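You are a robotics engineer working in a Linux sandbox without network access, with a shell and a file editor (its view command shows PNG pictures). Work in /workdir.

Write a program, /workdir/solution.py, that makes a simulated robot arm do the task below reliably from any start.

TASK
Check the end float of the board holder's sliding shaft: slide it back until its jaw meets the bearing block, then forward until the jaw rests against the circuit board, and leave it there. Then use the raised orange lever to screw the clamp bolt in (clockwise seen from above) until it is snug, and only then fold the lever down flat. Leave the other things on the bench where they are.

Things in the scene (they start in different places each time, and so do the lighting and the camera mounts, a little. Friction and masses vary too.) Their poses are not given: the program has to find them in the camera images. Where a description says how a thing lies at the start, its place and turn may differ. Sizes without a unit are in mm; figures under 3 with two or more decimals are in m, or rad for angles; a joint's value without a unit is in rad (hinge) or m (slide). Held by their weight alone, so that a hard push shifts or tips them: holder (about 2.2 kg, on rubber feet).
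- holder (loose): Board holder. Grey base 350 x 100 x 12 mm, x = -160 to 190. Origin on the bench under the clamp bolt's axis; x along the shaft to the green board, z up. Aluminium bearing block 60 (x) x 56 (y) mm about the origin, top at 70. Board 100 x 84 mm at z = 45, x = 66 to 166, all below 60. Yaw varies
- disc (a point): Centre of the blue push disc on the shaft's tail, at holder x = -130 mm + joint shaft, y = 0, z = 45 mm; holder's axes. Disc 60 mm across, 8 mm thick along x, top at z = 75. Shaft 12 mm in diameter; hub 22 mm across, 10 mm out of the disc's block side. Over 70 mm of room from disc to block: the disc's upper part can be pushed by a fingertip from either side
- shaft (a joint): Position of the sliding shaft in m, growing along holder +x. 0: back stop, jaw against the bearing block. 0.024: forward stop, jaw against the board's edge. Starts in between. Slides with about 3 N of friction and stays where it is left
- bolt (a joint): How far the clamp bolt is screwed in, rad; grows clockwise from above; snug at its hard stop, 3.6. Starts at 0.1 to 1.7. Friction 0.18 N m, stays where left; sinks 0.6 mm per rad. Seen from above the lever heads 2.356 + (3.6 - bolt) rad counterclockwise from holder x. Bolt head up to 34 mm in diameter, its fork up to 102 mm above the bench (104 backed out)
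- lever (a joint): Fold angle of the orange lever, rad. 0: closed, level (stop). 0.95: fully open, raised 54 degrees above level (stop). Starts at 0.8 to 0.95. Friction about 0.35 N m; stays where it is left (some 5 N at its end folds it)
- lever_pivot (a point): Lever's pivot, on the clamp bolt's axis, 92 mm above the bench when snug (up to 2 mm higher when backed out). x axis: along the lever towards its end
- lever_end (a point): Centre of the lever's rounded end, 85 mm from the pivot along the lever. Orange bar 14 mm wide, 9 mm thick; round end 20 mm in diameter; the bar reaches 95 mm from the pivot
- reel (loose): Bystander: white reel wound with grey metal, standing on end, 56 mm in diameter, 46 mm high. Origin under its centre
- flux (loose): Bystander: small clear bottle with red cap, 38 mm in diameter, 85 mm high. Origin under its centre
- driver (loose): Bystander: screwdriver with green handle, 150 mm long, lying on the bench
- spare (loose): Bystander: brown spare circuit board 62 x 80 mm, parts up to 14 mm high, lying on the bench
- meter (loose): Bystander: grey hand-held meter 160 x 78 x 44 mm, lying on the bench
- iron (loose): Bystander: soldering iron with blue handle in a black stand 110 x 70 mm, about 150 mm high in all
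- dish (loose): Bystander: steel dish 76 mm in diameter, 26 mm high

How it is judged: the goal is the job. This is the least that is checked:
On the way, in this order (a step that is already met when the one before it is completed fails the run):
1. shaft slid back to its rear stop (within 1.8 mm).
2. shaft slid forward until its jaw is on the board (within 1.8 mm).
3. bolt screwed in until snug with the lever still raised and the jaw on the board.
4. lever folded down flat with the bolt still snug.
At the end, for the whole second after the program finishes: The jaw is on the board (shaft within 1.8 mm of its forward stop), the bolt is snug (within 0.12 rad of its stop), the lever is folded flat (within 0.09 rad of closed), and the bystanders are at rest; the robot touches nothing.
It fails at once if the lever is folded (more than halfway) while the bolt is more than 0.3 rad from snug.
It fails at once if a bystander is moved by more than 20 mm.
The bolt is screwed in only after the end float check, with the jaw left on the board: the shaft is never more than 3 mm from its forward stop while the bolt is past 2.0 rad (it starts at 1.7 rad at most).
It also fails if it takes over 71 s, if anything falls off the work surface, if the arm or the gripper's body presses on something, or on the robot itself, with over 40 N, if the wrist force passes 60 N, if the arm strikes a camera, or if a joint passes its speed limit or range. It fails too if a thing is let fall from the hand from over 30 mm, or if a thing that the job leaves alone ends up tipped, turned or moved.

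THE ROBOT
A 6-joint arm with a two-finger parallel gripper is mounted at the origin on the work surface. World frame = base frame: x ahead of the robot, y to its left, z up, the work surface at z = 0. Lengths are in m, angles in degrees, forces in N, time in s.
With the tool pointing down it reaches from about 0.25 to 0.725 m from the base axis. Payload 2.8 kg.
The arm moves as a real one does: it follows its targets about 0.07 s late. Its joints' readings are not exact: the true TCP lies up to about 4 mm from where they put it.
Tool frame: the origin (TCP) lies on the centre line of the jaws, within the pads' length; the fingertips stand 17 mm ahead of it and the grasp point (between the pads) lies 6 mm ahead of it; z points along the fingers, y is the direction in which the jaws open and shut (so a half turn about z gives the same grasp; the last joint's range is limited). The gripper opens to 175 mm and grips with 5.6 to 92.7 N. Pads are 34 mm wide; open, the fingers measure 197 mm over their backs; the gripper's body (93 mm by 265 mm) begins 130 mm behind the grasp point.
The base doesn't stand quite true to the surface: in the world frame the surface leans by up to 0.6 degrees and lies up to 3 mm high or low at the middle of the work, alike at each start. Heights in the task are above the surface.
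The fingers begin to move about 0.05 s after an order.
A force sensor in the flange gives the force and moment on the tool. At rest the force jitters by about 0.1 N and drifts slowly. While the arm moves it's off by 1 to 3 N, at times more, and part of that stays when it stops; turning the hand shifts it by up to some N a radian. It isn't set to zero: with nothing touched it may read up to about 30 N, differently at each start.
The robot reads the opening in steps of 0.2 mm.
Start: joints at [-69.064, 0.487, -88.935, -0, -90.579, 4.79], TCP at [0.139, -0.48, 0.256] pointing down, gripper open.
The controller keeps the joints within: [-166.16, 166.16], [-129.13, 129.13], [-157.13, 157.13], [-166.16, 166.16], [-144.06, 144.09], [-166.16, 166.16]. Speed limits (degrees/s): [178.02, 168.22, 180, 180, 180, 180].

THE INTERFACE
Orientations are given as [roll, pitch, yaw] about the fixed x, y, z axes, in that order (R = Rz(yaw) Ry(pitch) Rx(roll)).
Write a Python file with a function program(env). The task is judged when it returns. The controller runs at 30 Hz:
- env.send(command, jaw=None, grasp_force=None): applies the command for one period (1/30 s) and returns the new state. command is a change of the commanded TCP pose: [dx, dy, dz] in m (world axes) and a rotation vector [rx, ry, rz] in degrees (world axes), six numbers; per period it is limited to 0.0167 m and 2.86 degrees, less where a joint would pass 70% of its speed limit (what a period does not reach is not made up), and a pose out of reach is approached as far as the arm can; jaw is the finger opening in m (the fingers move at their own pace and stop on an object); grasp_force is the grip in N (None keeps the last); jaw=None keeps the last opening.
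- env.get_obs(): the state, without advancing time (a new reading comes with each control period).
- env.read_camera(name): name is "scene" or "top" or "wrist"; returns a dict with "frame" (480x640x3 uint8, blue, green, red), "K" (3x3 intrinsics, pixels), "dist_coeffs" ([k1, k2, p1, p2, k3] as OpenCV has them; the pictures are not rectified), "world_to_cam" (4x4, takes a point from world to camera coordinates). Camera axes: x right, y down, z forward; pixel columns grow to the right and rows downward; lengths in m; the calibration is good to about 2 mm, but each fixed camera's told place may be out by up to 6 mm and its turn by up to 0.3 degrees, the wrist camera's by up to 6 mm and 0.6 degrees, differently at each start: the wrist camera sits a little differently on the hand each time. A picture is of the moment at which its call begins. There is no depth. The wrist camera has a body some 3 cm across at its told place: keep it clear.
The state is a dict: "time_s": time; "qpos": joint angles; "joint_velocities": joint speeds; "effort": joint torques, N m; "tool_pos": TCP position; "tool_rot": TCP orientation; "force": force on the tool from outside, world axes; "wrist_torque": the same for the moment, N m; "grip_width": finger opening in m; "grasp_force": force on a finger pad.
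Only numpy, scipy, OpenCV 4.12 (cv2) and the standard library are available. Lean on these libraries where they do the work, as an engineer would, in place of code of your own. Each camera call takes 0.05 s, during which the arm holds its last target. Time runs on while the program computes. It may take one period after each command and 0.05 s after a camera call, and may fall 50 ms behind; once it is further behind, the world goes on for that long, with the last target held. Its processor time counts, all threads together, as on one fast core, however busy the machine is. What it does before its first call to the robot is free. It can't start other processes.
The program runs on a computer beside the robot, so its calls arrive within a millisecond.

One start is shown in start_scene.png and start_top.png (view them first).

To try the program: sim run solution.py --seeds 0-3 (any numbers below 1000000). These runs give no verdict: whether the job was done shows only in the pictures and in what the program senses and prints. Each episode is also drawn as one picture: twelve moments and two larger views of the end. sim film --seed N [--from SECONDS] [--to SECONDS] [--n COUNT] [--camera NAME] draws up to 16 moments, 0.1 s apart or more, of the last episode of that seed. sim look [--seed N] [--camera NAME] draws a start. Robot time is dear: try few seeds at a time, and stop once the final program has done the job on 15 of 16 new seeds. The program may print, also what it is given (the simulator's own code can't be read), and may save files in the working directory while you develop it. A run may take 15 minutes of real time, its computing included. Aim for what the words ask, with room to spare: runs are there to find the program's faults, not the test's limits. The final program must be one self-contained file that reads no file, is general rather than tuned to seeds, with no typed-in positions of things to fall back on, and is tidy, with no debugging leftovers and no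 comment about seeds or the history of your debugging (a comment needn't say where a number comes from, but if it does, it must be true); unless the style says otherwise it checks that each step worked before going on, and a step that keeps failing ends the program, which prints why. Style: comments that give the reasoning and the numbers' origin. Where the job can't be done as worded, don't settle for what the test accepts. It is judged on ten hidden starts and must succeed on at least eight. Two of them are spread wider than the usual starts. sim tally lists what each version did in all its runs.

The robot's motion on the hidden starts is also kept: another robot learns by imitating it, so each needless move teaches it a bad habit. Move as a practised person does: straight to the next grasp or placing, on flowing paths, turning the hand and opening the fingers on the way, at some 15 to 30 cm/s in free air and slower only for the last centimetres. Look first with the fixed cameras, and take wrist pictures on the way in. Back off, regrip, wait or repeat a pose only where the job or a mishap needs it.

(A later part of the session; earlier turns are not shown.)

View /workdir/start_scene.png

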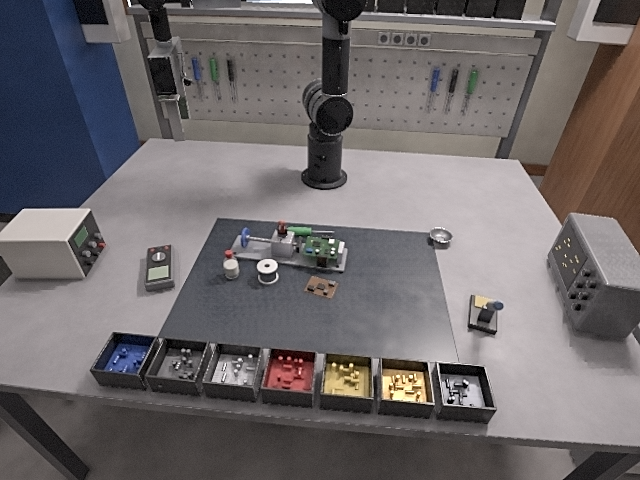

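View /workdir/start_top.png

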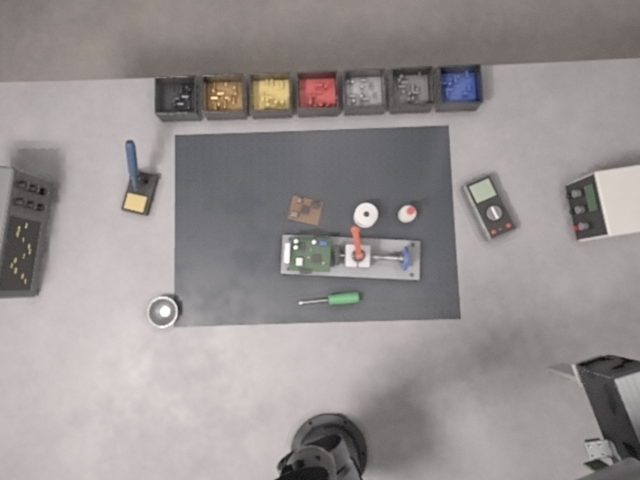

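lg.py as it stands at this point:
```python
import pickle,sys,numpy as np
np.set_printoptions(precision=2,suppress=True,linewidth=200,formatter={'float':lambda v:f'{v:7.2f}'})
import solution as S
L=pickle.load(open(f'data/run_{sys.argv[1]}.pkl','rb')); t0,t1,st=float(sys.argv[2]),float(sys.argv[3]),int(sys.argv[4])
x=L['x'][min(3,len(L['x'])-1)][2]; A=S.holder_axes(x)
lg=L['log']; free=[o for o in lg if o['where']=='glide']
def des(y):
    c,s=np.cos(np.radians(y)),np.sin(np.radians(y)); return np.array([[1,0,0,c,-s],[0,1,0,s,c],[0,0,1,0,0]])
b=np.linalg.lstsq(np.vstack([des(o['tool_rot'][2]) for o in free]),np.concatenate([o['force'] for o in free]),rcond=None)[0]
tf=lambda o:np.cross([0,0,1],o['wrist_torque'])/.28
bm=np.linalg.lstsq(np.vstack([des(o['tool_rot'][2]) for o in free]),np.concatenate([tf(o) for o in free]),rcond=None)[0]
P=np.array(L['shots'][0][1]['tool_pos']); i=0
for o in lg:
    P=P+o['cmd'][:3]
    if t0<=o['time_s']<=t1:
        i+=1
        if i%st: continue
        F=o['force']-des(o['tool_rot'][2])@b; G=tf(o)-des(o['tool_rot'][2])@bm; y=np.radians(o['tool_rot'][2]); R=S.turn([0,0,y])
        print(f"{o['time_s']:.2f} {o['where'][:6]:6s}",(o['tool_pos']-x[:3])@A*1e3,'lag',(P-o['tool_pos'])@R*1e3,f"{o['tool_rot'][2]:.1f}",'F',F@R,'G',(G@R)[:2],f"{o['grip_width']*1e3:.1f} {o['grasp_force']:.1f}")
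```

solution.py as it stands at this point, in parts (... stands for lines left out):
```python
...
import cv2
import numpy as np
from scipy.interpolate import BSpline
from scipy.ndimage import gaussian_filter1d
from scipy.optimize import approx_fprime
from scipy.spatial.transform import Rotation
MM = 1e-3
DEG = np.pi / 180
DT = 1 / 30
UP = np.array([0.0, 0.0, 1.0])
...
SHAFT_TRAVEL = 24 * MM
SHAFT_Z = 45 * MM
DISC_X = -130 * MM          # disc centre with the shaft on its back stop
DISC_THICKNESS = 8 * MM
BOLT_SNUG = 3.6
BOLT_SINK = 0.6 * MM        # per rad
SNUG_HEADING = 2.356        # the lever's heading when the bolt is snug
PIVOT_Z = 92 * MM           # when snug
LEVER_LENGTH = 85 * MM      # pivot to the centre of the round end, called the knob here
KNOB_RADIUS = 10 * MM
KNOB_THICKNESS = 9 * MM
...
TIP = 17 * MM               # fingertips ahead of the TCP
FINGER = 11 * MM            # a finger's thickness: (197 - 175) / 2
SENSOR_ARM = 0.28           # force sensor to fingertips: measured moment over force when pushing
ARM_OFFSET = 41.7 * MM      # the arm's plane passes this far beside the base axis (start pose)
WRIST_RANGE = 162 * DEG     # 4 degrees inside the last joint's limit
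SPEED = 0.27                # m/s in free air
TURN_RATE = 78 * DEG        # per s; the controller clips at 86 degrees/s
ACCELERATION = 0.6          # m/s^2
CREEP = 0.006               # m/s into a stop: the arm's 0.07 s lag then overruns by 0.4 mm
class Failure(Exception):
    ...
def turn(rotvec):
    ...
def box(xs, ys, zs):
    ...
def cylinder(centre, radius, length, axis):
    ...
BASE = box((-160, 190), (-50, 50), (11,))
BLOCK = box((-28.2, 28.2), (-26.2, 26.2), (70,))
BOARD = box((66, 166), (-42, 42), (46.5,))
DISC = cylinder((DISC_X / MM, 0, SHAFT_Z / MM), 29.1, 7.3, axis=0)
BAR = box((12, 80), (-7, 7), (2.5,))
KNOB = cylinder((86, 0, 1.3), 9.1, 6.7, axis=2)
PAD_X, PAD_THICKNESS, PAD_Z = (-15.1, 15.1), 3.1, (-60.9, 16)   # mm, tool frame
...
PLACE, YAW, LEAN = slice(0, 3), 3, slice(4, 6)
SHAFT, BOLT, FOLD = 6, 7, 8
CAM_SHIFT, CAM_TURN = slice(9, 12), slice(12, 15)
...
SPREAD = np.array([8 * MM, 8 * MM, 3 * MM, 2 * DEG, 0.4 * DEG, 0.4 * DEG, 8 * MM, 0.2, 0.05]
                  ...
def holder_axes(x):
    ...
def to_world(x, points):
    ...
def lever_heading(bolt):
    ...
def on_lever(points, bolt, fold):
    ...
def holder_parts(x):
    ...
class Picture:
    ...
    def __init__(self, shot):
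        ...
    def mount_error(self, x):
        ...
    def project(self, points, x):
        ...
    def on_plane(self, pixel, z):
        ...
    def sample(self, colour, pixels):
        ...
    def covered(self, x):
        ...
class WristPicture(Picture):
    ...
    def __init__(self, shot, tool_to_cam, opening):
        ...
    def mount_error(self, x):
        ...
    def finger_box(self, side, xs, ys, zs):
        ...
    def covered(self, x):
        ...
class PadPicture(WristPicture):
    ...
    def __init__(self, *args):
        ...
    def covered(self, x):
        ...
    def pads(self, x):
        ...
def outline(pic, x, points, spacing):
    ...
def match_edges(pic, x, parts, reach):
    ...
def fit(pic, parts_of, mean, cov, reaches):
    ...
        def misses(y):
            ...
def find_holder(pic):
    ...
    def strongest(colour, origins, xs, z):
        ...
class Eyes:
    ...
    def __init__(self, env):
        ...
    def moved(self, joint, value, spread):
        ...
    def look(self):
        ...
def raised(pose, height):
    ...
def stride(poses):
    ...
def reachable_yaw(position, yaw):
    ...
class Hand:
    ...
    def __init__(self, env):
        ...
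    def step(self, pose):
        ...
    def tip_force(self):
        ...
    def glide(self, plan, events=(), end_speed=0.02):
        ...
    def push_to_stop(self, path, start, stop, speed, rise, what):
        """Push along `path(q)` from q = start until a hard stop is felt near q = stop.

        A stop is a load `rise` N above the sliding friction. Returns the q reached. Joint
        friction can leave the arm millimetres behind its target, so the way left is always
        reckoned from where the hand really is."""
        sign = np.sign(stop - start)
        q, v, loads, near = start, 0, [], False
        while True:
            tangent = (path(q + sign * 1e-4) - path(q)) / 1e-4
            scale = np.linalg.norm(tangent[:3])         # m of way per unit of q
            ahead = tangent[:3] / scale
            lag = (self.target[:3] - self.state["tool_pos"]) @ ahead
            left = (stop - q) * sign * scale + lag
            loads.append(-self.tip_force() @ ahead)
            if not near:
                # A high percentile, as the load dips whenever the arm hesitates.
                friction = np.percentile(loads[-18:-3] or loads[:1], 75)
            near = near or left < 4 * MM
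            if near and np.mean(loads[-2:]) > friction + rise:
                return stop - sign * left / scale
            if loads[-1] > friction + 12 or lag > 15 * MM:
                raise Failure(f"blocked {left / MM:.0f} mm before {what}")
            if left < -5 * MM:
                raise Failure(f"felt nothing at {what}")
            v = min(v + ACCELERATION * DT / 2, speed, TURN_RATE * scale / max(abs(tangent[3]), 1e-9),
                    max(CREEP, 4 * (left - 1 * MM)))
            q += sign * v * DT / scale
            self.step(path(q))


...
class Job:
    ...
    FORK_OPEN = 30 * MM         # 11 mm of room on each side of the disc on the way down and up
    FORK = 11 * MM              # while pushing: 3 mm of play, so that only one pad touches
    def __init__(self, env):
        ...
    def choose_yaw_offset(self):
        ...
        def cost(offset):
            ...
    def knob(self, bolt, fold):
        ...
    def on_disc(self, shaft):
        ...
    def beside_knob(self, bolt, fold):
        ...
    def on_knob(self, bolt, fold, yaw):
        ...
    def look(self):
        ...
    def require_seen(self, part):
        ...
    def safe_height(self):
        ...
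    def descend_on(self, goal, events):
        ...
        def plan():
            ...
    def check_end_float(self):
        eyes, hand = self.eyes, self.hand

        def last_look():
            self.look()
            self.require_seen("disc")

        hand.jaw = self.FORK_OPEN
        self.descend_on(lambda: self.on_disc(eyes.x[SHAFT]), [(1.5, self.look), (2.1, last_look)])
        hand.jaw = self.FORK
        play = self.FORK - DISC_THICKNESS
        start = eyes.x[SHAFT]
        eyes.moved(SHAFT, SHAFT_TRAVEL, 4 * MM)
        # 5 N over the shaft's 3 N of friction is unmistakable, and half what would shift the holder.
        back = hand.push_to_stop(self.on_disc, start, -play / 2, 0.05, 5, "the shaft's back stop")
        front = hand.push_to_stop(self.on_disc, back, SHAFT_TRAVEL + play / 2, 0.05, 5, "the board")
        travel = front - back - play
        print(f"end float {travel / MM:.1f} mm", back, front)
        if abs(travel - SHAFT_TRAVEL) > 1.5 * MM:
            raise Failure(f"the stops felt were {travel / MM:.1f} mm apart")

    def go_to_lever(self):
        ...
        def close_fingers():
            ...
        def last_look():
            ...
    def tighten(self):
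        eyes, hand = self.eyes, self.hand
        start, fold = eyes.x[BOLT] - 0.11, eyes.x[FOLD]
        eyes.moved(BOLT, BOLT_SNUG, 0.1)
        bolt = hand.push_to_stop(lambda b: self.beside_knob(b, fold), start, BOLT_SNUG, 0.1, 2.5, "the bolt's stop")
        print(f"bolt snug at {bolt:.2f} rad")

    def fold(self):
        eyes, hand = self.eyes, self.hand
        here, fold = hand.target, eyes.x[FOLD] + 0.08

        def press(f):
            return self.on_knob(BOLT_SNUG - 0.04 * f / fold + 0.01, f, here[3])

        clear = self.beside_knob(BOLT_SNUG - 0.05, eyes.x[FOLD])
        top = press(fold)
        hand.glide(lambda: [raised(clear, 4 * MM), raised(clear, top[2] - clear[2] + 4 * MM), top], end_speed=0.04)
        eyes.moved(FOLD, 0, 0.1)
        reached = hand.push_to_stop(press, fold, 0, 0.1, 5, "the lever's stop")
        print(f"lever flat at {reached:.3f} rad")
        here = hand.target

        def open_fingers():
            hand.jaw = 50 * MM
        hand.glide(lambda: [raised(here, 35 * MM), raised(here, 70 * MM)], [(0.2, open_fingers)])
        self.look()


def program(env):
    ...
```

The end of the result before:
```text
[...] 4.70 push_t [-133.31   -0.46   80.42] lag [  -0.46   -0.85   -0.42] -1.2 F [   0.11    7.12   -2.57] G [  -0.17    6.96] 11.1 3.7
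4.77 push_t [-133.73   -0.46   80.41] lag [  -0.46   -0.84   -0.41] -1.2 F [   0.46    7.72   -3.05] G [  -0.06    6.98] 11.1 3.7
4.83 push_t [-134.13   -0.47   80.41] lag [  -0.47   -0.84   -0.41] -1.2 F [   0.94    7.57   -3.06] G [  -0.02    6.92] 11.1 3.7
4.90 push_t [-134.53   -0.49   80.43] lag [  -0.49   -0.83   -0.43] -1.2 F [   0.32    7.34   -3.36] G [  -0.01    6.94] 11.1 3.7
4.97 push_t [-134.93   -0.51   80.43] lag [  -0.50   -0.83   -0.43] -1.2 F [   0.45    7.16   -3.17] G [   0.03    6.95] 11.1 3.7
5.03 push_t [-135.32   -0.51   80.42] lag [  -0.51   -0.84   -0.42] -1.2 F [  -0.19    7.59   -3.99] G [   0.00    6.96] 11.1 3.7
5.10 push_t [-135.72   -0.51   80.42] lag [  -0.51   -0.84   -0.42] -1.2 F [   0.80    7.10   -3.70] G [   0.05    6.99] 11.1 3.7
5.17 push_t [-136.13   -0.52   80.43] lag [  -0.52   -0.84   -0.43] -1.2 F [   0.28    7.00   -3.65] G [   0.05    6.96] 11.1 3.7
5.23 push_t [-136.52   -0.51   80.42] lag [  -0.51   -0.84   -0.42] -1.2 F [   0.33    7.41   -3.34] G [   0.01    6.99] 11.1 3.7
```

```bash
cd /workdir; python - <<'E'
s=open('solution.py').read()
s=s.replace('0.05, 5, "the shaft','0.05, 1.5, "the shaft').replace('0.05, 5, "the board','0.05, 1.5, "the board').replace('0.1, 2.5, "the bolt','0.1, 1.2, "the bolt').replace('0.1, 5, "the lever','0.1, 4, "the lever')
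s=s.replace("loads[-18:-3] or loads[:1], 75","loads[-10:], 75").replace("left < 4 * MM","left < 3 * MM")
s=s.replace("if near and np.mean(loads[-2:]) > friction + rise","if near and loads[-1] > friction + rise")
open('solution.py','w').write(s)
E
cat solution.py wrap.txt > dev.py; sim run dev.py --seeds 2; python lg.py 8295 3.9 16 2
```

```text
seed 2: ran (14.32 s)
  peaks (forces smoothed over 0.04 s; joint_speed as a share of its limit): {'wrist_N': 9.42, 'joint_speed': 0.44}
  printed:
       2.48 [625.62  -4.13  -2.15  88.9   -0.17   0.03  13.03   1.24   0.83   0.91   3.53   1.29  -0.06   0.05   0.33] knob:0.87 bar:0.47 disc:0.56 board:0.27 block:0.83 base:0.83
       2.83 [625.13  -5.05  -3.07  88.76  -0.33  -0.01  12.85   1.24   0.83   1.02   3.61   1.28  -0.04   0.03   0.32] knob:0.81 bar:0.42 disc:1.00 board:0.54 block:0.85 base:0.95
    end float 24.2 mm -0.0019031603726860481 0.025333438991224286
       6.12 [625.22  -4.65  -2.03  88.78  -0.38  -0.04  23.58   1.25   0.82   0.93   3.63   1.28  -0.03   0.05   0.32] knob:0.81 bar:0.53 disc:0.93 board:0.36 block:0.78 base:0.95
       6.73 [626.24  -4.73  -2.06  88.67  -0.34   0.02  23.63   1.25   0.82   0.67   4.01   1.22   0.08   0.1    0.29] knob:1.00 bar:0.00 disc:0.89 board:0.61 block:1.00 base:0.93
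    bolt snug at 3.65 rad
    lever flat at 0.009 rad
       13.02 [626.81  -3.99  -1.72  88.69  -0.33  -0.05  23.71   3.61   0.05   0.46   3.69   1.27  -0.02   0.15   0.28] knob:0.80 bar:1.00 disc:0.42 board:0.00 block:1.00 base:1.00
    key 8295
seed 2 drawn, picture: /workdir/pics/film_24_2.png
1 run
3.93 push_t [-130.08    1.01   78.82] lag [   0.09    0.17    0.15] -1.3 F [  -2.58    3.54    0.97] G [  -2.72    2.98] 11.1 1.5
4.00 push_t [-130.37    1.00   78.84] lag [   0.08    0.05    0.12] -1.3 F [  -2.15    3.84   -0.34] G [  -2.26    3.01] 11.1 1.5
4.07 push_t [-130.55    0.99   78.87] lag [   0.07   -0.16    0.09] -1.2 F [  -1.51    3.32   -1.92] G [  -2.08    3.04] 11.1 1.5
4.13 push_t [-130.85    0.96   78.91] lag [   0.04   -0.27    0.06] -1.2 F [  -1.76    3.56   -1.82] G [  -1.71    3.06] 11.1 1.5
4.20 push_t [-131.22    0.81   79.05] lag [  -0.11   -0.29   -0.09] -1.2 F [  -1.67    3.48   -1.93] G [  -1.38    2.98] 11.1 1.5
4.27 push_t [-131.65    0.67   79.23] lag [  -0.25   -0.27   -0.26] -1.2 F [  -0.59    3.63   -2.28] G [  -1.08    2.98] 11.1 1.5
4.33 push_t [-132.08    0.60   79.35] lag [  -0.32   -0.23   -0.39] -1.2 F [  -0.13    3.56   -2.37] G [  -0.82    3.00] 11.1 1.5
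4.40 push_t [-132.31    0.60   79.39] lag [  -0.32    0.39   -0.43] -1.2 F [   0.35    8.18   -3.48] G [  -0.07    7.29] 11.1 3.8
4.47 push_t [-132.33    0.60   79.37] lag [  -0.31    2.08   -0.42] -1.2 F [   0.45    7.42   -2.78] G [  -0.13    6.55] 11.1 3.4
4.53 push_t [-132.21    0.54   79.41] lag [  -0.39    4.96   -0.48] -1.3 F [  -0.85    0.11    0.28] G [  -0.37   -0.05] 11.1 0.1
4.60 push_t [-130.51    0.22   79.41] lag [  -0.72    6.59   -0.49] -1.5 F [   1.09   -0.40    1.14] G [   0.29   -0.15] 11.1 0.0
4.67 push_t [-127.59    0.23   79.30] lag [  -0.72    7.00   -0.38] -1.4 F [   3.26   -3.70    1.51] G [   2.65   -3.56] 11.1 1.7
4.73 push_t [-123.73    0.33   79.35] lag [  -0.62    6.48   -0.42] -1.4 F [   4.59   -3.64    0.08] G [   3.35   -3.40] 11.1 1.8
4.80 push_t [-119.61    0.59   79.40] lag [  -0.36    5.69   -0.47] -1.3 F [   3.93   -2.89   -1.51] G [   3.31   -3.32] 11.1 1.7
4.87 push_t [-115.61    0.79   79.45] lag [  -0.16    4.92   -0.51] -1.3 F [   3.50   -3.24   -1.57] G [   3.13   -3.21] 11.1 1.7
4.93 push_t [-111.93    0.93   79.49] lag [  -0.02    3.59   -0.55] -1.2 F [   2.61   -3.04   -1.96] G [   2.84   -3.02] 11.1 1.7
5.00 push_t [-109.13    1.04   79.53] lag [   0.09    2.20   -0.58] -1.2 F [   2.37   -2.47   -3.18] G [   2.56   -2.83] 11.1 1.6
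5.07 push_t [-107.45    1.07   79.57] lag [   0.11    1.26   -0.61] -1.2 F [   2.26   -2.79   -2.63] G [   2.50   -2.76] 11.1 1.5
5.13 push_t [-106.69    1.06   79.57] lag [   0.10    0.92   -0.60] -1.2 F [   2.48   -2.97   -2.22] G [   2.37   -2.74] 11.1 1.5
5.20 push_t [-106.40    1.06   79.55] lag [   0.10    1.03   -0.59] -1.2 F [   2.55   -2.56   -2.30] G [   2.32   -2.82] 11.1 1.5
5.27 push_t [-106.19    1.05   79.56] lag [   0.09    1.22   -0.60] -1.2 F [   2.66   -3.21   -1.88] G [   2.27   -2.89] 11.1 1.5
5.33 push_t [-105.89    1.05   79.55] lag [   0.08    1.32   -0.59] -1.2 F [   2.36   -3.06   -2.08] G [   2.22   -2.87] 11.1 1.5
5.40 push_t [-105.50    1.05   79.55] lag [   0.08    1.33   -0.60] -1.2 F [   2.01   -2.75   -1.82] G [   2.20   -2.86] 11.1 1.5
5.47 push_t [-105.07    1.05   79.55] lag [   0.08    1.30   -0.59] -1.2 F [   2.11   -2.96   -2.03] G [   2.23   -3.70] 11.1 2.3
5.53 glide  [-104.91    1.05   79.56] lag [   0.09    1.34    0.07] -1.2 F [   1.36   -6.77   -2.23] G [   1.67   -6.93] 11.1 3.6
5.60 glide  [-104.15    0.93   79.90] lag [  -0.03    0.60    3.07] -1.2 F [  -0.09    1.00   -0.35] G [   0.12    0.26] 16.6 0.0
5.67 glide  [-103.48    1.94   81.75] lag [   1.02   -0.01    7.22] -1.2 F [   0.34   -0.14   -2.54] G [   0.04    0.21] 26.4 0.0
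5.73 glide  [-103.21    2.73   87.35] lag [   1.90   -0.08   10.28] -1.0 F [   0.58   -0.61   -1.56] G [  -0.02    0.19] 29.2 0.0
5.80 glide  [-103.09    2.20   96.78] lag [   1.61    0.32   12.17] -0.8 F [   0.67    0.15   -1.79] G [   0.15    0.13] 29.8 0.0
5.87 glide  [-102.72    1.30  109.11] lag [   1.21    1.03   13.78] -0.5 F [  -0.42   -2.54   -1.07] G [   0.15    0.05] 30.0 0.0
5.93 glide  [-101.73    0.52  123.60] lag [   1.38    2.16   15.79] -0.2 F [  -0.82   -2.57   -2.56] G [   0.12    0.01] 30.0 0.0
6.00 glide  [ -99.73   -0.44  140.23] lag [   2.01    3.71   16.72] 0.2 F [  -0.44   -0.99   -1.23] G [  -0.02   -0.07] 30.0 0.0
6.07 glide  [ -96.30   -2.28  158.19] lag [   2.56    5.64   15.75] 0.7 F [  -2.04   -0.39    1.50] G [  -0.05   -0.12] 30.0 0.0
6.18 glide  [ -89.40   -6.85  180.33] lag [   1.46    6.68    9.76] 1.4 F [   0.23   -0.03   -3.67] G [   0.27   -0.37] 29.0 0.0
6.25 glide  [ -83.09   -7.53  192.66] lag [   5.81   11.37   10.87] 1.8 F [  -2.24   -3.26   -0.77] G [  -0.67   -0.53] 18.1 0.0
6.32 glide  [ -72.49  -12.82  207.29] lag [   6.94   15.16    5.04] 2.3 F [  -1.09   -0.97    2.13] G [  -0.23   -0.51] 5.2 0.0
6.38 glide  [ -58.13  -20.09  217.91] lag [   6.78   17.06   -2.36] 2.8 F [  -0.69   -0.19    1.49] G [   0.07   -0.17] 1.3 0.0
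6.45 glide  [ -41.55  -27.34  221.98] lag [   6.27   16.37   -6.45] 3.3 F [   1.68    0.12    3.43] G [   0.23    0.17] 0.5 0.0
6.52 glide  [ -24.93  -33.63  221.40] lag [   6.04   14.36   -6.55] 3.8 F [   1.10   -0.29    0.58] G [   0.22    0.47] 0.5 0.0
6.58 glide  [  -9.70  -39.22  219.49] lag [   5.92   12.42   -6.09] 4.2 F [   1.56    0.01   -0.84] G [   0.24    0.41] 0.5 0.0
6.65 glide  [   3.90  -44.63  217.44] lag [   5.36   10.70   -6.68] 4.6 F [  -0.13   -0.28   -1.70] G [   0.21    0.44] 0.5 0.0
6.77 glide  [  21.36  -51.11  211.53] lag [   2.43    3.04   -5.95] 5.1 F [   2.83    2.81   -0.54] G [   0.48    1.07] 0.5 0.0
6.83 glide  [  25.35  -52.07  207.00] lag [   2.69    1.27  -11.07] 5.0 F [  -0.56    1.10    1.60] G [  -0.53    0.52] 0.5 0.0
6.90 glide  [  27.46  -55.16  199.47] lag [  -0.37   -0.53  -12.54] 5.0 F [   1.27    1.08    1.75] G [   0.71    0.58] 0.5 0.0
6.97 glide  [  27.55  -55.32  189.59] lag [  -0.40   -0.59  -10.26] 4.9 F [   0.90    0.14   -0.13] G [   0.26    0.26] 0.5 0.0
7.03 glide  [  27.49  -54.47  180.73] lag [   0.54   -0.60   -7.60] 4.9 F [   0.00    1.00   -0.78] G [   0.10    0.10] 0.5 0.0
7.10 glide  [  27.50  -54.30  174.09] lag [   0.74   -0.60   -5.46] 4.9 F [   0.14    0.66   -0.15] G [   0.17    0.18] 0.5 0.0
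7.17 glide  [  27.54  -54.49  169.52] lag [   0.58   -0.60   -3.77] 4.9 F [   0.87    0.42   -0.29] G [   0.17    0.13] 0.5 0.0
7.23 glide  [  27.58  -54.76  166.64] lag [   0.32   -0.61   -2.67] 4.9 F [  -0.13    0.08    0.18] G [   0.19    0.18] 0.5 0.0
7.30 push_t [  27.63  -54.97  165.09] lag [   0.47   -1.57   -1.12] 4.7 F [   0.25    0.64   -0.08] G [   0.16    0.32] 0.5 0.0
7.37 push_t [  26.94  -54.99  164.32] lag [   1.30   -3.08   -0.36] 3.6 F [  -0.47    1.54    0.44] G [   0.07    0.38] 0.5 0.0
7.43 push_t [  24.96  -55.53  163.49] lag [   2.14   -4.48    0.44] 1.4 F [  -0.24    0.07    0.48] G [   0.00    0.43] 0.5 0.0
7.50 push_t [  21.66  -57.24  163.25] lag [   2.20   -5.83    0.63] -2.0 F [   0.68    1.10   -0.19] G [   0.06    0.40] 0.5 0.0
7.57 push_t [  17.14  -59.31  163.16] lag [   1.87   -6.63    0.67] -6.6 F [  -1.09    4.42    0.27] G [  -1.62    3.38] 0.5 1.5
7.63 push_t [  11.85  -60.79  162.88] lag [   1.71   -6.82    0.90] -11.6 F [  -0.83    3.47    0.49] G [  -1.46    3.24] 0.5 1.6
7.70 push_t [   6.27  -61.70  162.77] lag [   1.63   -6.82    0.96] -16.8 F [  -1.63    4.41    0.34] G [  -1.69    3.14] 0.5 1.6
7.77 push_t [   0.62  -61.98  162.74] lag [   1.65   -6.78    0.93] -22.0 F [  -3.92    3.36    0.38] G [  -1.83    3.05] 0.5 1.6
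7.83 push_t [  -4.95  -62.02  162.68] lag [   1.46   -6.93    0.93] -27.2 F [  -2.66    0.48   -0.26] G [  -2.99    2.80] 0.5 1.4
7.90 push_t [ -10.49  -61.47  162.25] lag [   1.36   -7.05    1.29] -32.4 F [  -1.78    1.28    3.53] G [  -0.79    3.15] 0.5 1.7
7.97 push_t [ -16.01  -59.93  161.97] lag [   1.64   -6.85    1.51] -37.6 F [   1.02    3.05    3.97] G [   0.56    3.31] 0.5 1.9
8.03 push_t [ -21.39  -58.24  161.94] lag [   1.63   -6.85    1.47] -42.8 F [  -0.57    4.06    4.00] G [   0.37    3.29] 0.5 1.8
8.10 push_t [ -26.55  -56.01  161.95] lag [   1.69   -6.83    1.40] -48.0 F [   1.77    4.61    5.92] G [   0.43    3.24] 0.5 1.9
8.17 push_t [ -31.48  -53.36  161.93] lag [   1.73   -6.84    1.36] -53.2 F [   2.01    3.34    3.23] G [   0.46    3.22] 0.5 1.9
8.23 push_t [ -36.17  -50.27  161.91] lag [   1.75   -6.84    1.31] -58.4 F [   0.35    3.63    3.78] G [   0.54    3.19] 0.5 1.9
8.30 push_t [ -40.54  -46.77  161.88] lag [   1.79   -6.84    1.27] -63.7 F [  -0.45    3.85    3.44] G [   0.70    3.18] 0.5 1.9
8.37 push_t [ -44.57  -42.90  161.88] lag [   1.83   -6.85    1.21] -68.9 F [   0.61    3.26    3.40] G [   0.82    3.09] 0.5 1.9
8.43 push_t [ -48.23  -38.66  161.87] lag [   1.89   -6.83    1.15] -74.1 F [   2.12    4.24    2.60] G [   0.94    3.09] 0.5 1.9
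8.50 push_t [ -51.49  -34.11  161.85] lag [   1.94   -6.82    1.10] -79.3 F [   2.64    4.01    2.67] G [   1.10    3.09] 0.5 1.9
8.57 push_t [ -54.34  -29.27  161.84] lag [   1.97   -6.79    1.04] -84.5 F [   1.89    4.45    2.35] G [   1.26    3.07] 0.5 1.9
8.63 push_t [ -56.73  -24.18  161.83] lag [   2.01   -6.73    0.99] -89.7 F [   2.25    4.52    2.45] G [   1.47    2.97] 0.5 2.0
8.70 push_t [ -58.64  -18.87  161.79] lag [   2.06   -6.66    0.96] -94.9 F [   1.75    4.38    2.89] G [   1.60    3.03] 0.5 2.0
8.77 push_t [ -60.06  -13.39  161.75] lag [   2.09   -6.56    0.92] -100.1 F [   1.84    3.55    2.35] G [   1.75    3.01] 0.5 2.0
8.83 push_t [ -60.99   -7.81  161.72] lag [   2.11   -6.48    0.88] -105.3 F [   3.21    2.89    3.91] G [   1.90    2.93] 0.5 2.0
8.90 push_t [ -61.39   -2.15  161.69] lag [   2.14   -6.36    0.85] -110.5 F [   1.21    3.59    3.77] G [   1.98    2.92] 0.5 2.0
8.97 push_t [ -61.35    3.53  161.63] lag [   2.08   -6.27    0.84] -115.7 F [   1.95    2.87    1.97] G [   1.54    2.81] 0.5 2.0
9.03 push_t [ -61.20    9.16  161.46] lag [   1.61   -6.21    0.94] -121.0 F [  -0.95    1.70   -0.15] G [  -0.87    2.34] 0.5 1.7
9.10 push_t [ -61.00   14.39  161.25] lag [   0.62   -5.53    1.10] -125.8 F [  -1.83    1.92   -0.58] G [  -2.43    1.82] 0.5 1.4
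9.17 push_t [ -60.36   18.58  161.33] lag [  -0.21   -4.46    0.99] -129.6 F [  -1.16    2.91   -1.70] G [  -2.08    1.69] 0.5 1.4
9.23 push_t [ -59.53   21.30  161.45] lag [  -0.56   -3.58    0.84] -132.3 F [  -3.16    1.57   -1.80] G [  -1.97    1.70] 0.5 1.4
9.30 push_t [ -58.86   22.99  161.43] lag [  -0.73   -2.98    0.85] -134.0 F [  -1.92    2.25   -0.90] G [  -1.69    1.69] 0.5 1.4
9.37 push_t [ -58.45   24.06  161.36] lag [  -0.87   -2.61    0.92] -135.1 F [  -1.88    1.54   -0.05] G [  -1.22    1.77] 0.5 1.4
9.43 push_t [ -58.01   24.86  161.39] lag [  -0.93   -2.17    0.88] -135.8 F [  -2.39    1.89    0.32] G [  -1.10    1.79] 0.5 1.4
9.50 push_t [ -57.46   25.40  161.56] lag [  -0.77   -1.78    0.71] -136.2 F [  -0.86    2.48   -1.14] G [  -0.80    1.91] 0.5 1.4
9.57 push_t [ -56.90   25.88  161.76] lag [  -0.57   -1.42    0.51] -136.6 F [  -0.89    2.57   -1.32] G [  -0.52    2.07] 0.5 1.5
9.63 push_t [ -56.40   26.37  161.91] lag [  -0.42   -1.11    0.35] -137.0 F [  -0.25    2.50   -2.16] G [  -0.36    2.13] 0.5 1.5
9.70 push_t [ -55.95   26.87  162.07] lag [  -0.32   -0.81    0.20] -137.3 F [  -0.43    2.76   -2.25] G [  -0.16    2.15] 0.5 1.5
9.77 push_t [ -55.58   27.33  162.22] lag [  -0.26   -0.61    0.04] -137.7 F [  -0.58    2.28   -3.02] G [  -0.14    2.10] 0.5 1.5
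9.83 push_t [ -55.39   27.73  162.42] lag [  -0.29   -0.57   -0.16] -138.0 F [  -0.61    2.52   -3.01] G [  -0.24    2.27] 0.5 1.5
9.90 push_t [ -55.15   28.04  162.56] lag [  -0.21   -0.56   -0.31] -138.4 F [  -0.20    2.33   -3.26] G [  -0.07    2.27] 0.5 1.5
9.97 push_t [ -54.96   28.30  162.65] lag [  -0.13   -0.62   -0.41] -138.7 F [   0.10    2.86   -3.09] G [  -0.15    2.54] 0.5 1.7
10.03 push_t [ -54.82   28.51  162.71] lag [  -0.05   -0.75   -0.47] -139.1 F [  -0.47    2.71   -3.06] G [  -0.23    3.04] 0.5 1.9
10.10 push_t [ -54.69   28.76  162.74] lag [  -0.01   -0.86   -0.50] -139.5 F [  -0.70    3.77   -4.46] G [  -0.39    3.45] 0.5 2.2
10.17 glide  [ -54.53   29.01  162.78] lag [  -0.10   -0.58   -0.42] -139.8 F [  -0.82    4.19   -4.42] G [  -0.62    3.95] 0.5 2.4
10.23 glide  [ -54.48   29.06  162.84] lag [  -0.51    0.44    0.22] -139.7 F [  -0.11    4.22   -4.85] G [  -0.63    4.06] 0.5 2.5
10.30 glide  [ -54.49   28.37  163.54] lag [  -0.68    1.70    1.27] -138.6 F [   0.25    3.88   -5.13] G [   0.41    3.13] 0.5 2.0
10.37 glide  [ -54.48   26.70  166.16] lag [  -0.34    3.09    3.52] -136.8 F [   1.11    0.87   -2.39] G [   0.38    0.62] 0.5 0.8
10.43 glide  [ -54.53   25.11  171.44] lag [   0.48    3.05    7.96] -134.6 F [   0.45   -1.11   -1.02] G [   0.13   -0.92] 0.5 0.0
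10.50 glide  [ -54.64   23.75  179.67] lag [   0.88   -2.59    6.31] -133.9 F [  -0.99    0.09    3.11] G [  -0.25   -0.37] 0.5 0.0
10.57 glide  [ -53.49   25.21  185.24] lag [   0.19   -7.54    2.11] -135.2 F [   0.10    0.69   -1.45] G [   0.30   -0.30] 0.5 0.0
10.63 glide  [ -49.56   28.57  188.23] lag [   0.47   -7.94   -1.09] -136.9 F [  -0.47   -0.14   -0.53] G [   0.06   -0.71] 0.5 0.0
10.70 glide  [ -45.11   33.34  188.81] lag [   0.08   -5.58   -2.21] -138.5 F [  -1.99   -2.18    0.26] G [   0.19   -1.22] 0.5 0.0
10.77 push_t [ -41.76   37.30  188.46] lag [  -0.27   -1.45   -2.22] -139.5 F [  -0.24   -2.03   -0.09] G [   0.19   -1.51] 0.5 0.0
10.83 push_t [ -40.64   38.80  188.00] lag [   0.70    0.46   -2.73] -139.8 F [   0.38   -1.51    0.67] G [   0.08   -1.33] 0.5 0.0
10.90 push_t [ -40.69   39.07  186.61] lag [   2.84    0.74   -3.16] -139.9 F [  -0.74   -0.68    1.38] G [  -0.10   -1.03] 0.5 0.0
10.97 push_t [ -41.67   40.41  184.09] lag [   4.51    1.06   -3.41] -139.9 F [  -1.73   -1.64    1.46] G [  -0.79   -1.08] 0.5 0.5
11.03 push_t [ -43.98   42.43  181.11] lag [   5.62    0.86   -4.27] -139.9 F [  -2.59   -1.38    3.90] G [  -2.05   -1.49] 0.5 1.6
11.10 push_t [ -47.24   45.50  177.38] lag [   5.75    0.62   -5.38] -139.9 F [  -1.93   -2.79    3.85] G [  -2.25   -1.80] 0.5 1.5
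11.17 push_t [ -50.85   48.97  172.63] lag [   5.00    0.33   -5.78] -139.9 F [  -2.71   -2.72    3.17] G [  -2.49   -1.80] 0.5 1.4
11.23 push_t [ -54.27   52.40  167.39] lag [   4.03    0.10   -5.98] -140.0 F [  -2.24   -1.82    3.09] G [  -2.50   -1.64] 0.5 1.3
11.30 push_t [ -57.23   55.38  161.92] lag [   3.32   -0.14   -6.19] -140.0 F [  -2.34   -2.02    3.51] G [  -2.51   -1.57] 0.5 1.4
11.37 push_t [ -59.73   57.95  156.21] lag [   2.82   -0.36   -6.40] -140.0 F [  -1.75   -0.82    2.73] G [  -2.54   -1.39] 0.5 1.4
11.43 push_t [ -61.82   60.22  150.23] lag [   2.40   -0.51   -6.54] -140.0 F [  -3.86   -1.58    3.55] G [  -2.63   -1.15] 0.5 1.4
11.50 push_t [ -63.53   62.17  144.09] lag [   2.02   -0.64   -6.68] -140.0 F [  -2.54   -0.97    2.71] G [  -2.84   -0.81] 0.5 1.4
11.57 push_t [ -64.91   63.84  137.78] lag [   1.64   -0.74   -6.79] -140.0 F [  -2.92   -0.10    2.79] G [  -2.79   -0.31] 0.5 1.5
11.63 push_t [ -65.94   65.17  131.60] lag [   1.15   -0.82   -6.37] -140.0 F [  -3.13   -0.31    2.25] G [  -2.86    0.20] 0.5 1.6
11.70 push_t [ -66.60   66.16  126.50] lag [   0.61   -0.81   -5.46] -140.0 F [  -3.07    0.30    2.71] G [  -2.78    0.53] 0.5 1.7
11.77 push_t [ -66.89   66.59  123.03] lag [   0.42   -0.86   -4.94] -140.0 F [  -3.27    0.41    4.00] G [  -2.69    0.73] 0.5 1.7
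11.83 push_t [ -67.01   66.77  120.44] lag [   0.40   -0.92   -4.45] -140.0 F [  -2.11    1.71    4.13] G [  -2.07    1.06] 0.5 1.7
11.90 push_t [ -67.05   66.93  118.19] lag [   0.34   -0.90   -3.64] -140.0 F [  -1.69    1.54    4.33] G [  -1.75    1.58] 0.5 1.8
11.97 push_t [ -67.07   67.05  116.38] lag [   0.28   -0.88   -2.70] -140.0 F [  -2.26    1.79    4.56] G [  -1.83    2.12] 0.5 1.9
12.03 push_t [ -67.10   67.16  115.20] lag [   0.20   -0.85   -1.98] -140.0 F [  -1.25    3.11    5.58] G [  -1.05    2.58] 0.5 2.7
12.10 push_t [ -67.15   67.27  114.67] lag [   0.11   -0.84   -1.85] -140.0 F [  -0.77    2.96    7.26] G [  -0.57    2.69] 0.5 3.6
12.17 push_t [ -67.20   67.27  114.44] lag [   0.08   -0.89   -2.01] -140.0 F [  -0.52    2.25    7.85] G [  -0.09    2.54] 0.5 4.1
12.23 glide  [ -67.25   67.32  114.21] lag [   0.03   -0.90   -1.32] -140.0 F [  -0.01    3.18    8.99] G [   0.03    2.53] 0.5 4.4
12.30 glide  [ -67.25   67.32  114.21] lag [   0.03   -0.90    2.02] -140.0 F [  -0.18    2.42    8.86] G [  -0.18    2.47] 0.5 4.4
12.37 glide  [ -67.18   67.46  114.86] lag [  -0.03   -0.75    7.36] -140.0 F [  -5.17    1.90    3.77] G [  -4.59    2.45] 0.5 2.7
12.43 glide  [ -67.16   69.57  118.55] lag [  -1.59    0.67   12.33] -140.0 F [   0.23   -1.27   -1.88] G [   0.26   -1.01] 0.5 0.0
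12.50 glide  [ -67.16   71.08  126.61] lag [  -2.69    1.70   15.19] -140.0 F [   1.16    0.56   -2.35] G [   0.34   -1.05] 1.5 0.0
12.57 glide  [ -67.26   70.06  138.48] lag [  -1.94    1.00   13.44] -140.0 F [  -0.53   -0.53   -0.89] G [   0.15   -0.95] 12.4 0.0
12.63 glide  [ -67.36   68.81  150.30] lag [  -1.02    0.16   10.36] -140.0 F [   0.87    0.03    1.57] G [   0.09   -0.88] 27.9 0.0
12.70 glide  [ -67.43   68.15  160.34] lag [  -0.54   -0.29    7.67] -140.0 F [   0.54    0.20    1.95] G [   0.15   -0.89] 43.0 0.0
12.77 glide  [ -67.50   67.91  168.30] lag [  -0.37   -0.47    5.66] -140.0 F [  -0.70   -0.90    1.18] G [   0.16   -0.94] 48.2 0.0
12.83 glide  [ -67.53   67.86  174.36] lag [  -0.32   -0.50    3.77] -140.0 F [  -0.65   -1.69    1.53] G [   0.16   -0.98] 49.6 0.0
12.90 glide  [ -67.56   67.82  178.61] lag [  -0.30   -0.53    2.20] -140.0 F [  -0.10   -1.55    0.36] G [   0.19   -0.93] 49.9 0.0
12.97 glide  [ -67.59   67.89  181.21] lag [  -0.36   -0.49    1.01] -140.0 F [  -0.07   -0.57    0.61] G [   0.21   -0.95] 50.0 0.0
```

```bash
cd /workdir; cat > fk.py <<'E'
import pickle,numpy as np
lg=pickle.load(open('data/run_8295.pkl','rb'))['log']+pickle.load(open('data/probe0.pkl','rb'))['log']
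q=np.radians([o['qpos'] for o in lg]); P=np.array([o['tool_pos'] for o in lg])
r=P[:,0]*np.cos(q[:,0])+P[:,1]*np.sin(q[:,0]); t=-P[:,0]*np.sin(q[:,0])+P[:,1]*np.cos(q[:,0]); print(t.mean(),t.std())
a2=q[:,1]; a3=a2-q[:,2]; a5=a3-q[:,4]
w=P[:,2]+1j*r; A=np.c_[np.ones(len(q)),np.exp(1j*a2),np.exp(1j*a3),np.exp(1j*a5)-np.exp(1j*np.pi)]
c=np.linalg.lstsq(A,w,rcond=None)[0]; print(c.round(4),abs(c),np.degrees(np.angle(c)),abs(A@c-w).max())
for z in (.08,.16,.22): print(z,c[0].imag+np.sqrt((abs(c[1])+abs(c[2]))**2-(z-c[0].real)**2))
print(np.degrees(q).min(0),np.degrees(q).max(0))
E
python fk.py; python lg.py 8295 7.45 7.62 1
cat > t4.py <<'E'
import pickle,glob,cv2,numpy as np,solution as S
for f in sorted(glob.glob('data/start_*')):
    D=pickle.load(open(f,'rb')); p=S.Picture(D['top']); x=S.find_holder(p)
    t=p.channel['green']/(p.channel['light']+15)
    uv=p.project(S.to_world(x,S.box(np.linspace(70,160,10),np.linspace(-38,38,8),(45,))),x)[None]
    p.channel['t']=t
    print(np.percentile(p.sample('green',uv),[25,50,75]).round(1),np.percentile(p.sample('t',uv),[25,50,75]).round(2),np.median(t).round(3),np.median(p.channel['green']).round(1))
E
python t4.py
```

```text
-0.04183384371644001 0.00022827467466879413
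[-0.1009-0.j      0.3514+0.j      0.4953-0.j      0.3899+0.0028j] [0.10085796 0.35140642 0.49529355 0.38991126] [-1.79982834e+02  3.96800051e-03 -7.88640834e-05  4.15953659e-01] 6.358812702161919e-05
0.08 0.8271283144913503
0.16 0.8054845030098947
0.22 0.7835200431084904
[-6.90647507e+01 -5.11637225e+00 -9.50918844e+01 -7.96085408e-02
 -9.19507988e+01 -3.72471801e+01] [ 5.38430624e+00  3.31583855e+01 -5.79537307e+01  4.87981722e-02
 -7.40145411e+01  1.39699471e+02]
7.47 push_t [  23.46  -56.29  163.32] lag [   2.23   -5.14    0.58] -0.1 F [   0.27    0.74    0.03] G [   0.05    0.43] 0.5 0.0
7.50 push_t [  21.66  -57.24  163.25] lag [   2.20   -5.83    0.63] -2.0 F [   0.68    1.10   -0.19] G [   0.06    0.40] 0.5 0.0
7.53 push_t [  19.49  -58.31  163.23] lag [   2.04   -6.30    0.63] -4.2 F [   0.74    0.55    0.73] G [   0.08    0.37] 0.5 0.0
7.57 push_t [  17.14  -59.31  163.16] lag [   1.87   -6.63    0.67] -6.6 F [  -1.09    4.42    0.27] G [  -1.62    3.38] 0.5 1.5
7.60 push_t [  14.56  -60.14  163.02] lag [   1.76   -6.77    0.79] -9.1 F [  -0.98    3.48    0.86] G [  -1.80    3.27] 0.5 1.5
[ 8.  14.5 17.5] [0.06 0.1  0.12] -0.018 -3.1
[ 9.9 15.3 18.7] [0.08 0.11 0.13] -0.004 -0.7
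[ 8.7 13.1 17.8] [0.07 0.1  0.13] 0.006 1.0
[ 9.6 14.9 18.5] [0.07 0.11 0.13] -0.006 -0.9
[10.1 15.3 17.3] [0.09 0.13 0.16] 0.006 1.0
[13.4 19.8 23.5] [0.09 0.12 0.15] -0.008 -1.4
[ 9.1 14.6 16.7] [0.07 0.12 0.14] 0.008 1.5
[ 9.5 14.9 19.2] [0.07 0.11 0.14] -0.005 -0.8
[ 9.4 14.9 17.8] [0.07 0.11 0.13] 0.007 1.2
```

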